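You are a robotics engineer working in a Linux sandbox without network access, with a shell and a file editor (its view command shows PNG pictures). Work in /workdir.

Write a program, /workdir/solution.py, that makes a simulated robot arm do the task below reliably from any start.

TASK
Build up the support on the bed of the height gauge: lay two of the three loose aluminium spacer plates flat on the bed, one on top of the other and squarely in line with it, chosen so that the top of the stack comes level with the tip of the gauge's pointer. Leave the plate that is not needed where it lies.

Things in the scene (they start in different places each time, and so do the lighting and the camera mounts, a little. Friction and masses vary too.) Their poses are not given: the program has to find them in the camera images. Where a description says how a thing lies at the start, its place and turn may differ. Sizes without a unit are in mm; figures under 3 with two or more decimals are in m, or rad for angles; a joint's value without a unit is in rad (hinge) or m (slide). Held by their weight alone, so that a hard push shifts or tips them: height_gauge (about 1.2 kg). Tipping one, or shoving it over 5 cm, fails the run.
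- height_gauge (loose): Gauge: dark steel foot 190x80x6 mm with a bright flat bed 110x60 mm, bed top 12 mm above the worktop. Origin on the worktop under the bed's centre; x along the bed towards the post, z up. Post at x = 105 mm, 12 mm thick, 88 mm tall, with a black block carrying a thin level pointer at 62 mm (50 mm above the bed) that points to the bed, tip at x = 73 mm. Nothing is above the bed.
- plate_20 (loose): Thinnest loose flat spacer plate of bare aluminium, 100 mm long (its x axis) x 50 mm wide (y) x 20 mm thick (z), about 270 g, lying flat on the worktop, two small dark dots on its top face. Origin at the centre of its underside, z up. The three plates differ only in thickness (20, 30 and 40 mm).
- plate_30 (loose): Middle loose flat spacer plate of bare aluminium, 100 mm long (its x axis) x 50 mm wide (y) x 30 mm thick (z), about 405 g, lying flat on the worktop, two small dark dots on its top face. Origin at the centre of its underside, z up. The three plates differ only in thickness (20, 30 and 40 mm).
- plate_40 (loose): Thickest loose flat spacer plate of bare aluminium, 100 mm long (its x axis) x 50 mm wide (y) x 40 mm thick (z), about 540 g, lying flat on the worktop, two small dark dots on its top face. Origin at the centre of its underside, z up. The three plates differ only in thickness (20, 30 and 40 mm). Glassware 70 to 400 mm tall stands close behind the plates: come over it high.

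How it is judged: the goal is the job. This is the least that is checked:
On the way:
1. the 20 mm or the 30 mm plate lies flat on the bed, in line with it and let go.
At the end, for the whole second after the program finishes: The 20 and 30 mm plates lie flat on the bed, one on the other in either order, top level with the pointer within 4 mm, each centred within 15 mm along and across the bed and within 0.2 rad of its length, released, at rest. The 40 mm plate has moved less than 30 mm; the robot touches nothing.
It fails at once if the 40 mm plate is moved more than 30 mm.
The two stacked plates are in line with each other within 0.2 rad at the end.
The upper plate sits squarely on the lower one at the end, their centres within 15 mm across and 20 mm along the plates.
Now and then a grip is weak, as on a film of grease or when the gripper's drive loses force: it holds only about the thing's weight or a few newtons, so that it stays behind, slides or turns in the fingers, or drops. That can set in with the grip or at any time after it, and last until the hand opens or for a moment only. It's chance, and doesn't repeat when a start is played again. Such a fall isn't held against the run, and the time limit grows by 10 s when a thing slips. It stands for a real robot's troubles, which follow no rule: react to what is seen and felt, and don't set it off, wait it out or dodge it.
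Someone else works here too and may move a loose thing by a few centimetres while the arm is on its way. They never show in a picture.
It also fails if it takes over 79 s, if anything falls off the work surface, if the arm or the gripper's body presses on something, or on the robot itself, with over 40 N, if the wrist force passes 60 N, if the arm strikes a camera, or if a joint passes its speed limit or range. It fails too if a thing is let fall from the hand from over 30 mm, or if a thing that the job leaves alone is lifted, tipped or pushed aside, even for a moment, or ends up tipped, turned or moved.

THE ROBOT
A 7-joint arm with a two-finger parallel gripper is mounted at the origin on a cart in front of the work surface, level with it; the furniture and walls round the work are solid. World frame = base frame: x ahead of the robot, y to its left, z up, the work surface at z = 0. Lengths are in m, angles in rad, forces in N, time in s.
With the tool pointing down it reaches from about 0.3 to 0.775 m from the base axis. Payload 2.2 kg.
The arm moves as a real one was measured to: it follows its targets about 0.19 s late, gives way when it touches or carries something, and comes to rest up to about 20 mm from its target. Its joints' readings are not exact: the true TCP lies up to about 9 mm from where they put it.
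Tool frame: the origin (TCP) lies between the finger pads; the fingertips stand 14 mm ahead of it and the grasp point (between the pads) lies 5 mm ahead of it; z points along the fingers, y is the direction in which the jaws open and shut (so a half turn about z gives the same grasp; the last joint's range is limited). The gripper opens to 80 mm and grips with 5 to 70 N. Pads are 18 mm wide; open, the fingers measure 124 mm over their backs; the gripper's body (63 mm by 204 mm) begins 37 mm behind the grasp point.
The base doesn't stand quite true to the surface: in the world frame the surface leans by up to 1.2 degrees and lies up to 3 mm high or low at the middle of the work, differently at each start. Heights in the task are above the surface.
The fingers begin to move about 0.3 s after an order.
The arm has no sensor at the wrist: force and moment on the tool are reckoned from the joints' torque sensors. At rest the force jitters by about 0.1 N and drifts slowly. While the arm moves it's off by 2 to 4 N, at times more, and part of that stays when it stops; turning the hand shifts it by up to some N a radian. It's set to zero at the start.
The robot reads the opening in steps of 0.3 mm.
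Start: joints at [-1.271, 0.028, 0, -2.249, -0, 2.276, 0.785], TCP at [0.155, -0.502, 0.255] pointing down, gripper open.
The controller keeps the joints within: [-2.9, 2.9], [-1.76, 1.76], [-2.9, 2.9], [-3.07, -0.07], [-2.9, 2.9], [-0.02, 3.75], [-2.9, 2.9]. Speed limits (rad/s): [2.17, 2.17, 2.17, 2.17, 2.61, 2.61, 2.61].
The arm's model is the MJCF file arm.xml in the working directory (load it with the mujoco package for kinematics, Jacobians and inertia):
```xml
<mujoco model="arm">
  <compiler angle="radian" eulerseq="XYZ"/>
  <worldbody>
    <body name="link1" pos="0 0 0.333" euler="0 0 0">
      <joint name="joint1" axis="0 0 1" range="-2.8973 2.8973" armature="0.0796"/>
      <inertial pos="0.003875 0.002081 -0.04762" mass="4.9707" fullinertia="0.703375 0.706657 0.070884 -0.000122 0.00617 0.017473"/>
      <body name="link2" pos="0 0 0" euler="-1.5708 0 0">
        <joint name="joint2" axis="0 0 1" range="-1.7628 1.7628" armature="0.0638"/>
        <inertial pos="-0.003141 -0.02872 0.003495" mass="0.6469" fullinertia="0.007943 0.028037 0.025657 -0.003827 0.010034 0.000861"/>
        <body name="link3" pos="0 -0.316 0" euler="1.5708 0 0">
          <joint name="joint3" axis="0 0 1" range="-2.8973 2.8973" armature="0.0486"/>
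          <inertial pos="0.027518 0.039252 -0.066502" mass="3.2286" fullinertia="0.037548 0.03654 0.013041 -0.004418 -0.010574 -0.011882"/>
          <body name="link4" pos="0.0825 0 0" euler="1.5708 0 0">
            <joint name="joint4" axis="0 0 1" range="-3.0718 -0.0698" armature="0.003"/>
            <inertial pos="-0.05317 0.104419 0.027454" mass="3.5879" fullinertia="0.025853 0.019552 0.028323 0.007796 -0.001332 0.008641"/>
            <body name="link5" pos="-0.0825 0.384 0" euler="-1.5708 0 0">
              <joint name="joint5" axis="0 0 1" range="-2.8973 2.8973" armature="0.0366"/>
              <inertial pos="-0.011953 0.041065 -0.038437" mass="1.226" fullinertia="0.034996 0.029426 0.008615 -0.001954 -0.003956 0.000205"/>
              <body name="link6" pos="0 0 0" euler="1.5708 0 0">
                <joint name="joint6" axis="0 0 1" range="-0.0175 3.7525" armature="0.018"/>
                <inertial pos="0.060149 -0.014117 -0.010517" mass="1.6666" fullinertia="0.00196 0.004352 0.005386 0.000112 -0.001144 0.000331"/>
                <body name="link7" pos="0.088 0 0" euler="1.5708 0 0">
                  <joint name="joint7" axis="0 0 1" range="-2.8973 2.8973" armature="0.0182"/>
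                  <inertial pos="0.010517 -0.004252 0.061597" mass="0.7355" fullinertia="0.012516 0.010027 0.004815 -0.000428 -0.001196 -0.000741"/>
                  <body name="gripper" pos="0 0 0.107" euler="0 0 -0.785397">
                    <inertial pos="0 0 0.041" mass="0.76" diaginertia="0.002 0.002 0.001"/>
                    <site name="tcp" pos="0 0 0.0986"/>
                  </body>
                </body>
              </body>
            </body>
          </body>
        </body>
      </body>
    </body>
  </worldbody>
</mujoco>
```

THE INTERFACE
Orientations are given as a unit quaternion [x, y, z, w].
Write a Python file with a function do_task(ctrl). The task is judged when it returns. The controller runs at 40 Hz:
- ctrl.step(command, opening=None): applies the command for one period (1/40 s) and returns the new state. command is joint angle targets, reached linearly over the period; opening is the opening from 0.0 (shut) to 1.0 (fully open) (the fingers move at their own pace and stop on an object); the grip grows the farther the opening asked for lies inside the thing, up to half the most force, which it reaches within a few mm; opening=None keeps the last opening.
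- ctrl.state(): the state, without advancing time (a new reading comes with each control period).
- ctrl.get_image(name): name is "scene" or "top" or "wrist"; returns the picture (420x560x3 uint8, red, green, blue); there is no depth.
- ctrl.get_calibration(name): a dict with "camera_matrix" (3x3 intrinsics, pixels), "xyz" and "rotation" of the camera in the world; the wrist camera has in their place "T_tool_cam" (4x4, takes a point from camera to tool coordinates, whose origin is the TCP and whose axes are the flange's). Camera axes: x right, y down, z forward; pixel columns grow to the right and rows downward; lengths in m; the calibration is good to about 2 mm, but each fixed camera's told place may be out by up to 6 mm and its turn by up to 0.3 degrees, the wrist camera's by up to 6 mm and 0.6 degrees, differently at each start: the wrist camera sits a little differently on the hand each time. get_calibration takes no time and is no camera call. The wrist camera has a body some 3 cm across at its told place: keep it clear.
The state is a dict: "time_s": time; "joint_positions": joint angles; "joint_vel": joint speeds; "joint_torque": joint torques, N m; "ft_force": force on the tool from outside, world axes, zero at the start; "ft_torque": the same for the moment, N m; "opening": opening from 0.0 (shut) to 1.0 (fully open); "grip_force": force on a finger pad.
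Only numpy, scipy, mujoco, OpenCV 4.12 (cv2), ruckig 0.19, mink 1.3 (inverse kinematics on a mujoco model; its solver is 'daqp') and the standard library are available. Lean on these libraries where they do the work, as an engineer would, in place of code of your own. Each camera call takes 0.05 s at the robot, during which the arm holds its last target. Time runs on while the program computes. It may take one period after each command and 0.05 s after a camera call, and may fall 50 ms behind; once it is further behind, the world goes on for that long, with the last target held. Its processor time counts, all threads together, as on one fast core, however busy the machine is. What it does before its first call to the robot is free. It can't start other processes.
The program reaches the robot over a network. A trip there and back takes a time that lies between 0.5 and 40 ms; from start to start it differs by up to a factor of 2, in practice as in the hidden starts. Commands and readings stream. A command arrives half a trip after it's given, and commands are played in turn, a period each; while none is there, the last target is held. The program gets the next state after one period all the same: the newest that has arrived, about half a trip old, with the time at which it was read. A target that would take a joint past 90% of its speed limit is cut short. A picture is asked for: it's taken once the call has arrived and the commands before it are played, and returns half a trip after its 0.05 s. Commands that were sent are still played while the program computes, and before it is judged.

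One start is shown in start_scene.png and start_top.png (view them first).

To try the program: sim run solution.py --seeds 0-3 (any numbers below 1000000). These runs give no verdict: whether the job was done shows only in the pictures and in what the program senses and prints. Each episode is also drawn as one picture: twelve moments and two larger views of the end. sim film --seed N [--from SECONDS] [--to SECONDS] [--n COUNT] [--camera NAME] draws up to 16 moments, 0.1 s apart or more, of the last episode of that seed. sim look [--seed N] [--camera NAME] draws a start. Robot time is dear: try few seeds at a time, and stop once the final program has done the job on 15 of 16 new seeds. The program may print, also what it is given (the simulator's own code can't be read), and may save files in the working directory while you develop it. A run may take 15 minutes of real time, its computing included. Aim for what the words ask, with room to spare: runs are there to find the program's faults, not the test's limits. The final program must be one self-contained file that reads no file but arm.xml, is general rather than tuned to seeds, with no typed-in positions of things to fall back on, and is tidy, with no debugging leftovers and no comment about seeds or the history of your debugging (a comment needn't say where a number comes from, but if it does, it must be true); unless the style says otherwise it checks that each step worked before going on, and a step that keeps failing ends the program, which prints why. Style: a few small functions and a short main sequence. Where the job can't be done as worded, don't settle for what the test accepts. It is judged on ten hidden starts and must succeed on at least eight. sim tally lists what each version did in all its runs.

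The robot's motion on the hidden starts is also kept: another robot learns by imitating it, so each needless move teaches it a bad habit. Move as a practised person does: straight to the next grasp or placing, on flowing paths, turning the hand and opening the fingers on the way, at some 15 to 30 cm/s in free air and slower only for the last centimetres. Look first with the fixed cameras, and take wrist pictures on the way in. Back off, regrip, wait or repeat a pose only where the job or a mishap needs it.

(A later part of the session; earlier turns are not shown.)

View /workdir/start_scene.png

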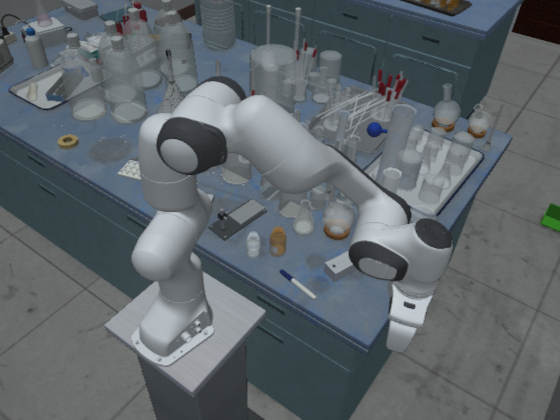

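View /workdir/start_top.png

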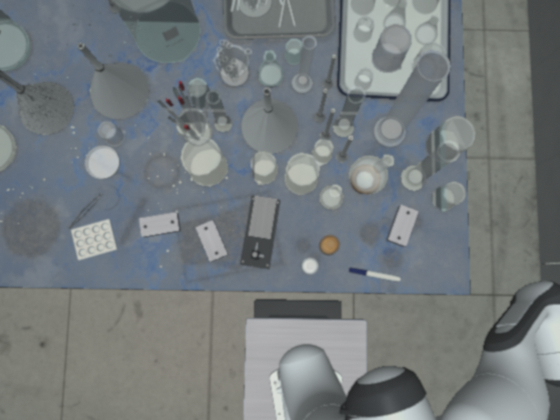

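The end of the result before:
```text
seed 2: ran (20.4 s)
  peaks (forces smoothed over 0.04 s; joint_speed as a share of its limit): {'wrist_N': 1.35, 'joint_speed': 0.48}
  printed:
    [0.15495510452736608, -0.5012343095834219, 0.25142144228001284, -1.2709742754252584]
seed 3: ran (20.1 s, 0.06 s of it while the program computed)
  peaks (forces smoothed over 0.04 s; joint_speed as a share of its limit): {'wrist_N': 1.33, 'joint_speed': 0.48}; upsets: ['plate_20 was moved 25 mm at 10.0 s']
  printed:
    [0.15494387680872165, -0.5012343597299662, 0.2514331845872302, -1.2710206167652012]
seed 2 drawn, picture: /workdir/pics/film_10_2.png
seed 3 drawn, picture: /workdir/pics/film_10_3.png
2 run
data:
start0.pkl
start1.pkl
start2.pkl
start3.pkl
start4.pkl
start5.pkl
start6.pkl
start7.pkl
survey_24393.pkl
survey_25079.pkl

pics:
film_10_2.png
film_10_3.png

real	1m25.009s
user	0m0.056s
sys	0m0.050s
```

```bash
cd /workdir; cat > v2.py <<'E'
import numpy as np, cv2, pickle, mujoco
m=mujoco.MjModel.from_xml_path("arm.xml");d=mujoco.MjData(m)
def fk(q):
    d.qpos[:]=q;mujoco.mj_kinematics(m,d);T=np.eye(4);T[:3,:3]=d.site_xmat[0].reshape(3,3);T[:3,3]=d.site_xpos[0];return T
np.set_printoptions(precision=4,suppress=True,linewidth=200)
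if __name__=="__main__":
  for f in ("24393","25079"):
    cal,log,pics=pickle.load(open(f"data/survey_{f}.pkl","rb"))
    for n,im,a,b,k in pics:
        if n=="wrist" and k: print(n,k,a['time_s'],b['time_s'],log[k][2]['time_s'] if k<len(log) else 0,np.array(log[k-1][0]),fk(b['joint_positions'])[:3,3]-log[k-1][0][:3],b['joint_positions']-log[k-1][1],b['ft_force'])
    w=[p[1] for p in pics if p[0]=="wrist"]
    w=w[:20]+[w[0]*0]*(20-len(w))
    cv2.imwrite(f"w{f}.png",np.vstack([np.hstack(w[i:i+4]) for i in range(0,20,4)])[...,::-1])
    w=[p[1] for p in pics if p[0]=="scene"]
    cv2.imwrite(f"s{f}.png",np.vstack([np.hstack(w[i:i+4]) for i in range(0,8,4)])[...,::-1])
  print([(round(l[2]['opening'],3)) for l in log[-80:]])
E
python v2.py
```

View /workdir/w25079.png

View /workdir/s25079.png

```text
wrist 12 0.4583 0.5167 0.5417 [ 0.1716 -0.4852  0.2511 -1.206 ] [-0.014  -0.0137 -0.0024] [-0.034   0.0322  0.0001  0.0368  0.     -0.0166  0.0243] [-2.2101 -2.3211  0.0381]
wrist 24 0.8167 0.8667 0.8917 [ 0.2383 -0.443   0.2507 -0.9064] [-0.0319 -0.0275 -0.0089] [-0.0803  0.0542  0.0002  0.0474  0.     -0.0176  0.0985] [-1.5932 -1.9758 -2.1959]
wrist 36 1.1667 1.225 1.25 [ 0.3079 -0.4006  0.2504 -0.5868] [-0.0231 -0.0223 -0.0071] [-0.0647  0.0333  0.0022  0.0257  0.     -0.0138  0.0865] [-1.5938 -1.7139 -1.5381]
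wrist 48 1.525 1.575 1.6 [ 0.33   -0.38    0.25   -0.5001] [ 0.0012 -0.0071 -0.0073] [-0.0101  0.038   0.0027  0.0311  0.     -0.0148  0.0393] [-2.0929  0.1215 -0.8463]
wrist 74 2.225 2.275 2.4083 [ 0.33 -0.38  0.25 -0.5 ] [ 0.005  -0.0031 -0.0077] [ 0.0007  0.0372  0.0026  0.029   0.     -0.0139  0.0248] [-2.3326 -0.9373 -1.5476]
wrist 86 2.6833 2.7417 2.7667 [ 0.3364 -0.3633  0.25   -0.4362] [-0.0004 -0.0174 -0.008 ] [-0.0266  0.0577  0.0026  0.053   0.     -0.0182  0.0431] [-2.431  -1.9035 -1.9682]
wrist 98 3.0417 3.0917 3.1167 [ 0.3454 -0.2965  0.25   -0.2407] [ 0.0029 -0.042  -0.0096] [-0.0643  0.1162  0.0026  0.1122  0.     -0.0258  0.0542] [-1.5767 -2.8394 -1.9922]
wrist 110 3.3917 3.45 3.475 [ 0.3544 -0.2328  0.25   -0.0491] [ 0.0049 -0.0281 -0.0074] [-0.0494  0.0877  0.0027  0.0772 -0.     -0.0205  0.0567] [-1.3481 -0.9871 -1.1713]
wrist 145 4.325 4.375 4.5083 [ 0.36 -0.22  0.25 -0.  ] [ 0.0033 -0.0019 -0.0057] [-0.0023  0.0335  0.0027  0.0228  0.     -0.013   0.023 ] [-2.5243 -0.4921 -0.9414]
wrist 157 4.7833 4.8333 4.8583 [ 0.36   -0.2033  0.25   -0.    ] [ 0.0033 -0.0164 -0.0064] [-0.0323  0.0584  0.0027  0.0456  0.     -0.0125 -0.0116] [-2.7535 -0.329  -0.0093]
wrist 169 5.1333 5.1917 5.2167 [ 0.36   -0.1365  0.25   -0.    ] [ 0.0067 -0.0391 -0.0082] [-0.0866  0.1002  0.0027  0.0762  0.     -0.0057 -0.0972] [-2.1377 -1.189  -0.8054]
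wrist 181 5.4917 5.5417 5.5667 [ 0.36   -0.0622  0.25   -0.    ] [ 0.0079 -0.0377 -0.0068] [-0.0965  0.0796  0.0028  0.0535  0.      0.0045 -0.1109] [-1.8384 -1.5804 -1.5776]
wrist 193 5.8417 5.8917 5.9167 [ 0.36   -0.0215  0.25   -0.    ] [ 0.0063 -0.0142 -0.0061] [-0.0398  0.0465  0.0028  0.024   0.      0.0076 -0.0558] [-2.1881  0.174  -1.7434]
wrist 223 6.6417 6.7 6.8333 [ 0.36 -0.02  0.25 -0.  ] [ 0.0052 -0.0024 -0.0061] [-0.008   0.0389  0.0028  0.0174  0.      0.0077 -0.0235] [-1.7424  0.1444 -0.4083]
wrist 235 7.1083 7.1583 7.1833 [ 0.3637 -0.0033  0.25   -0.    ] [ 0.0016 -0.0166 -0.0061] [-0.0475  0.0277  0.0028  0.0083  0.      0.0055 -0.0608] [-1.7443 -1.5018 -0.6651]
wrist 247 7.4583 7.5167 7.5417 [ 0.3684  0.0635  0.25   -0.    ] [-0.0033 -0.0361 -0.0059] [-0.098  -0.0074  0.0028 -0.0202 -0.     -0.0005 -0.1102] [-1.8279 -1.7885 -2.2707]
wrist 259 7.8167 7.8667 7.8917 [ 0.373   0.1385  0.25   -0.    ] [-0.0091 -0.0392 -0.0017] [-0.0914 -0.0631  0.0028 -0.0604  0.     -0.0065 -0.1054] [-1.426  -1.5072 -1.2366]
wrist 271 8.1667 8.2167 8.2417 [ 0.3777  0.1937  0.25   -0.    ] [-0.0096 -0.0256 -0.0017] [-0.0481 -0.0566  0.0028 -0.0591  0.     -0.0014 -0.0634] [-2.125  -0.6294 -1.9038]
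wrist 304 9.0417 9.1 9.2333 [ 0.38  0.2   0.25 -0.  ] [-0.004  -0.0045 -0.0045] [-0.0076 -0.0033  0.0028 -0.0138  0.     -0.001  -0.0231] [-2.6516  0.0408 -1.8223]
wrist 316 9.5083 9.5583 9.5833 [ 0.38    0.2167  0.25   -0.    ] [-0.0039 -0.0188 -0.0039] [-0.0365 -0.0256  0.0028 -0.0354  0.     -0.0003 -0.0503] [-1.7789 -1.8061 -1.4002]
wrist 328 9.8583 9.9167 9.9417 [ 0.38    0.2835  0.25   -0.    ] [-0.0058 -0.0405 -0.001 ] [-0.0676 -0.0783  0.0028 -0.0891  0.      0.0095 -0.0809] [-2.57   -1.9113 -1.1503]
wrist 340 10.2167 10.2667 10.2917 [ 0.38    0.3546  0.25   -0.    ] [-0.0054 -0.0385 -0.0016] [-0.0527 -0.0835  0.0028 -0.1093  0.      0.0352 -0.0678] [-1.7555 -2.3688 -1.7142]
wrist 352 10.5667 10.6167 10.6417 [ 0.38    0.3799  0.25   -0.    ] [-0.0029 -0.0097 -0.0057] [-0.0118 -0.0223  0.0028 -0.0498  0.      0.0438 -0.0287] [-2.0987 -0.6039 -1.2553]
wrist 379 11.2917 11.35 11.4833 [ 0.38  0.38  0.25 -0.  ] [-0.0003 -0.0025 -0.0065] [-0.0057 -0.0011  0.0028 -0.0239  0.      0.0362 -0.022 ] [-2.2294 -1.1052 -1.3761]
wrist 391 11.7583 11.8083 11.8333 [ 0.38    0.3633  0.2371 -0.    ] [0.     0.0132 0.0051] [ 0.0168  0.0124  0.0009  0.0284  0.     -0.0052  0.0004] [-2.4482 -0.0301 -0.8565]
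wrist 403 12.1083 12.1667 12.1917 [ 0.38    0.2965  0.2122 -0.    ] [0.0035 0.0409 0.0024] [ 0.0653  0.0806 -0.0063  0.1169  0.     -0.0593  0.0731] [-1.5902  1.5163 -1.1898]
wrist 415 12.4667 12.5167 12.5417 [ 0.38    0.2254  0.1873 -0.    ] [0.0075 0.0375 0.0009] [ 0.0712  0.0774 -0.0105  0.1077  0.     -0.0591  0.0814] [-2.2599  1.3514 -1.0217]
wrist 427 12.8167 12.8667 12.8917 [ 0.38    0.2001  0.1701 -0.    ] [ 0.0039  0.0088 -0.0031] [ 0.0253  0.0356 -0.0118  0.041   0.     -0.0305  0.0357] [-2.2007  0.4197 -1.0218]
wrist 454 13.5417 13.6 13.7333 [ 0.38  0.2   0.17 -0.  ] [ 0.0018  0.0033 -0.0078] [ 0.0165  0.0355 -0.0117  0.0234  0.     -0.0112  0.0258] [-1.5892  0.5878 -1.7734]
wrist 466 14.0083 14.0583 14.0833 [0.38   0.2    0.1793 0.065 ] [ 0.0023  0.0036 -0.0156] [ 0.0165  0.056  -0.0117  0.0193  0.      0.0168  0.0722] [-2.6454  0.4734 -1.9841]
wrist 478 14.3583 14.4083 14.4333 [0.38   0.2    0.1942 0.3684] [ 0.0049  0.005  -0.0179] [ 0.0165  0.0616 -0.0118  0.0111  0.      0.0514  0.1826] [-1.8561 -1.2946 -2.4708]
wrist 490 14.7083 14.7667 14.7917 [0.38   0.2    0.209  0.7583] [ 0.0033  0.0043 -0.0176] [ 0.0165  0.0531 -0.0117  0.0009  0.      0.0561  0.1975] [-2.8012 -1.2778 -3.1805]
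wrist 502 15.0667 15.1167 15.1417 [0.38   0.2    0.2238 1.1483] [ 0.0014  0.0033 -0.0186] [ 0.0165  0.0471 -0.0117 -0.0095  0.      0.0614  0.2083] [-1.6175 -2.1173 -2.2663]
wrist 514 15.4167 15.475 15.5 [0.38   0.2    0.2386 1.4779] [ 0.0013  0.0033 -0.0182] [ 0.0164  0.0431 -0.0117 -0.0119  0.      0.0601  0.1566] [-2.0193 -1.8582 -3.5015]
wrist 526 15.775 15.825 15.85 [0.38   0.2    0.25   1.5698] [ 0.0014  0.0034 -0.0154] [ 0.0165  0.0359 -0.0117 -0.0106  0.      0.0515  0.0535] [-1.4905 -3.6437 -1.0389]
wrist 552 16.475 16.5333 16.6583 [0.38 0.2  0.25 1.57] [ 0.0012  0.0034 -0.0105] [ 0.0165  0.0251 -0.0118 -0.0076  0.      0.0392  0.0257] [-2.5914 -3.051  -1.9063]
wrist 592 17.6333 17.6917 17.7167 [0.38 0.2  0.25 1.57] [ 0.0012  0.0033 -0.0105] [ 0.0165  0.0251 -0.0117 -0.0076  0.      0.0392  0.0256] [-2.6932 -3.0491 -1.8689]
wrist 632 18.6917 18.7417 0 [0.38 0.2  0.25 1.57] [ 0.0013  0.0034 -0.0105] [ 0.0164  0.0251 -0.0117 -0.0076  0.      0.0392  0.0256] [-2.4919 -2.9856 -1.7648]
wrist 12 0.4667 0.525 0.55 [ 0.1717 -0.4852  0.2511 -1.206 ] [-0.0144 -0.014  -0.0022] [-0.0349  0.0322  0.0001  0.0372  0.     -0.0166  0.0246] [-1.3739 -1.2481  1.0039]
wrist 24 0.825 0.8917 0.9167 [ 0.2383 -0.443   0.2507 -0.9064] [-0.0298 -0.0263 -0.0089] [-0.0758  0.0536  0.0002  0.0466  0.     -0.0174  0.0946] [-0.9139 -0.6821 -0.3213]
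wrist 36 1.1917 1.25 1.275 [ 0.3079 -0.4006  0.2504 -0.5867] [-0.0254 -0.0237 -0.0071] [-0.0703  0.0327  0.0024  0.0252  0.     -0.0138  0.0886] [-0.062   0.2349 -0.031 ]
wrist 48 1.55 1.6167 1.6417 [ 0.33   -0.38    0.25   -0.5001] [ 0.0017 -0.0066 -0.0072] [-0.0087  0.0375  0.0028  0.0307  0.     -0.0147  0.0387] [ 0.2194  1.1064 -0.4469]
wrist 74 2.2667 2.325 2.4583 [ 0.33 -0.38  0.25 -0.5 ] [ 0.005  -0.0031 -0.0077] [ 0.0007  0.0372  0.0027  0.029   0.     -0.0139  0.0248] [-1.1865 -0.012  -0.6395]
wrist 86 2.7333 2.8 2.825 [ 0.3364 -0.3633  0.25   -0.4362] [-0.0004 -0.0174 -0.0079] [-0.0266  0.0576  0.0027  0.053   0.     -0.0182  0.0431] [-0.402  -0.598   0.2579]
wrist 98 3.1 3.1583 3.1833 [ 0.3454 -0.2965  0.25   -0.2407] [ 0.0029 -0.042  -0.0096] [-0.0645  0.116   0.0027  0.1121  0.     -0.0258  0.054 ] [ 0.088  -0.4503  0.5076]
wrist 110 3.4583 3.525 3.55 [ 0.3544 -0.2328  0.25   -0.0491] [ 0.0047 -0.0282 -0.0074] [-0.05    0.0873  0.0028  0.0767 -0.     -0.0204  0.0562] [ 0.3695 -0.0636  0.2506]
wrist 145 4.4 4.4583 4.5917 [ 0.36 -0.22  0.25  0.  ] [ 0.0033 -0.002  -0.0057] [-0.0026  0.0336  0.0028  0.0229  0.     -0.013   0.0229] [0.181  0.721  1.1726]
wrist 157 4.8667 4.9333 4.9583 [ 0.36   -0.2033  0.25    0.    ] [ 0.0034 -0.0161 -0.0065] [-0.0317  0.0582  0.0028  0.0452  0.     -0.0125 -0.0117] [-0.1873 -0.1658  0.846 ]
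wrist 169 5.2333 5.2917 5.3167 [ 0.36   -0.1365  0.25    0.    ] [ 0.0064 -0.0411 -0.0081] [-0.0913  0.1019  0.0028  0.0781 -0.     -0.0057 -0.1018] [-0.4553  0.9278 -0.5115]
wrist 181 5.5917 5.6583 5.6833 [ 0.36   -0.0622  0.25    0.    ] [ 0.008  -0.0357 -0.0067] [-0.0913  0.0778  0.0028  0.0519  0.      0.0045 -0.1057] [-0.102   0.0426 -0.3227]
wrist 193 5.9583 6.0167 6.0417 [ 0.36   -0.0215  0.25    0.    ] [ 0.0061 -0.0146 -0.0061] [-0.0409  0.0461  0.0028  0.0237  0.      0.0076 -0.0565] [-0.288   1.8129 -0.6163]
wrist 223 6.7667 6.8333 6.9667 [ 0.36 -0.02  0.25  0.  ] [ 0.0052 -0.0025 -0.0061] [-0.0083  0.039   0.0029  0.0174  0.      0.0077 -0.0236] [ 0.6872  0.2397 -0.2327]
wrist 235 7.2417 7.3 7.325 [ 0.3637 -0.0033  0.25    0.    ] [ 0.0016 -0.0166 -0.0061] [-0.0476  0.0278  0.0028  0.0084  0.      0.0055 -0.0608] [-0.2101 -0.649  -0.0793]
wrist 247 7.6 7.6667 7.6917 [0.3684 0.0635 0.25   0.    ] [-0.0033 -0.0361 -0.0059] [-0.0982 -0.0073  0.0028 -0.0202  0.     -0.0005 -0.1102] [ 0.2231  0.2635 -1.2223]
wrist 259 7.9667 8.025 8.05 [0.373  0.1385 0.25   0.    ] [-0.0091 -0.0393 -0.0018] [-0.0919 -0.0631  0.0028 -0.0604  0.     -0.0064 -0.1056] [-0.3217  0.4704 -0.0132]
wrist 271 8.325 8.3917 8.4167 [0.3777 0.1937 0.25   0.    ] [-0.0093 -0.0243 -0.0017] [-0.0454 -0.0539  0.0029 -0.0567  0.     -0.0013 -0.0606] [-0.0492  1.0949  0.2516]
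wrist 304 9.2167 9.275 9.4083 [0.38 0.2  0.25 0.  ] [-0.0039 -0.0047 -0.0045] [-0.0082 -0.0035  0.0029 -0.014   0.     -0.001  -0.0234] [-0.1073  0.4326 -0.3809]
wrist 316 9.6833 9.75 9.775 [0.38   0.2167 0.25   0.    ] [-0.0039 -0.0185 -0.0038] [-0.0359 -0.0254  0.0028 -0.035  -0.     -0.0003 -0.0495] [-0.2159 -0.0574  0.2636]
wrist 328 10.05 10.1083 10.1333 [0.38   0.2835 0.25   0.    ] [-0.0056 -0.0424 -0.0012] [-0.0715 -0.0804  0.0029 -0.0918  0.      0.0095 -0.0845] [-0.2315 -0.6508 -0.5829]
wrist 340 10.4083 10.475 10.5 [0.38   0.3546 0.25   0.    ] [-0.0054 -0.0366 -0.0016] [-0.0498 -0.0802  0.0028 -0.1055  0.      0.0352 -0.0649] [-1.3146  0.4375 -1.2122]
wrist 352 10.775 10.8333 10.8583 [0.38   0.3799 0.25   0.    ] [-0.0026 -0.0098 -0.0058] [-0.0125 -0.0217  0.0029 -0.0493  0.      0.0437 -0.0291] [-0.8424  0.2372 -0.1249]
wrist 379 11.5083 11.575 11.7083 [0.38 0.38 0.25 0.  ] [-0.0002 -0.0026 -0.0065] [-0.006  -0.0014  0.0029 -0.0242  0.      0.0362 -0.0222] [-0.3252 -0.0669  0.0564]
wrist 391 11.9833 12.0417 12.0667 [0.38   0.3633 0.2371 0.    ] [0.0001 0.013  0.0051] [ 0.0164  0.0122  0.0011  0.0282 -0.     -0.0053  0.0003] [0.4812 1.2701 1.0272]
wrist 403 12.3417 12.4083 12.4333 [0.38   0.2965 0.2122 0.    ] [0.0034 0.0409 0.0024] [ 0.0654  0.0805 -0.0063  0.1169  0.     -0.0593  0.0732] [-0.5893  2.9812 -0.2987]
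wrist 415 12.7083 12.7667 12.7917 [0.38   0.2254 0.1873 0.    ] [0.0073 0.0377 0.0011] [ 0.0717  0.0768 -0.0105  0.1074  0.     -0.0591  0.0817] [-0.4123  3.0019  0.1633]
wrist 427 13.0667 13.1333 13.1583 [0.38   0.2001 0.1701 0.    ] [ 0.0037  0.0084 -0.0034] [ 0.0248  0.0352 -0.0118  0.0393  0.     -0.029   0.0349] [-0.6933  1.2554  0.181 ]
wrist 454 13.8083 13.8667 14.0 [0.38 0.2  0.17 0.  ] [ 0.0017  0.0034 -0.0077] [ 0.0167  0.0351 -0.0118  0.0233  0.     -0.0114  0.0259] [-0.275   1.9439  0.5062]
wrist 466 14.275 14.3417 14.3667 [0.38   0.2    0.1793 0.065 ] [ 0.0023  0.0037 -0.0154] [ 0.0167  0.0553 -0.0118  0.0192  0.      0.0167  0.0701] [-0.4012  2.437  -0.8488]
wrist 478 14.6417 14.7 14.725 [0.38   0.2    0.1942 0.3684] [ 0.0048  0.0051 -0.0179] [ 0.0167  0.0615 -0.0118  0.011   0.      0.0514  0.1824] [-0.2312  0.9035 -2.1178]
wrist 490 15.0 15.0667 15.0917 [0.38   0.2    0.209  0.7583] [ 0.0032  0.0043 -0.0177] [ 0.0167  0.0531 -0.0118  0.0008  0.      0.0562  0.1971] [-1.5872  4.1834 -1.1208]
wrist 502 15.3667 15.425 15.45 [0.38   0.2    0.2238 1.1483] [ 0.0014  0.0034 -0.0187] [ 0.0167  0.0471 -0.0118 -0.0095  0.      0.0614  0.2079] [-1.2052  2.4645 -0.4693]
wrist 514 15.725 15.7917 15.8167 [0.38   0.2    0.2386 1.4779] [ 0.0013  0.0034 -0.0182] [ 0.0167  0.0431 -0.0118 -0.012  -0.      0.0601  0.1562] [-3.8608  2.6128 -1.1451]
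wrist 526 16.0917 16.15 16.175 [0.38   0.2    0.25   1.5698] [ 0.0014  0.0035 -0.0154] [ 0.0167  0.0359 -0.0118 -0.0107  0.      0.0515  0.0532] [-2.7612  1.4912 -1.1427]
wrist 552 16.8 16.8667 17.0 [0.38 0.2  0.25 1.57] [ 0.0012  0.0034 -0.0105] [ 0.0167  0.0251 -0.0118 -0.0077 -0.      0.0392  0.0257] [-2.1516  1.3689 -1.4666]
wrist 592 17.975 18.0333 18.0583 [0.38 0.2  0.25 1.57] [ 0.0012  0.0034 -0.0105] [ 0.0167  0.025  -0.0118 -0.0077  0.      0.0392  0.0257] [-2.1376  1.4812 -1.5194]
wrist 632 19.0333 19.1 0 [0.38 0.2  0.25 1.57] [ 0.0012  0.0034 -0.0105] [ 0.0167  0.0251 -0.0118 -0.0077  0.      0.0392  0.0257] [-2.2587  1.6132 -1.4482]
[1.0, 1.0, 1.0, 1.0, 1.0, 1.0, 1.0, 1.0, 1.0, 1.0, 1.0, 1.0, 0.997, 0.981, 0.958, 0.933, 0.904, 0.875, 0.846, 0.814, 0.785, 0.753, 0.721, 0.692, 0.663, 0.647, 0.638, 0.635, 0.631, 0.628, 0.628, 0.625, 0.625, 0.625, 0.625, 0.625, 0.625, 0.625, 0.625, 0.625, 0.625, 0.625, 0.625, 0.625, 0.625, 0.625, 0.625, 0.625, 0.625, 0.625, 0.625, 0.625, 0.622, 0.606, 0.583, 0.558, 0.529, 0.5, 0.471, 0.439, 0.41, 0.378, 0.346, 0.317, 0.285, 0.253, 0.224, 0.192, 0.16, 0.131, 0.099, 0.067, 0.042, 0.026, 0.013, 0.01, 0.006, 0.006, 0.006, 0.006]
```

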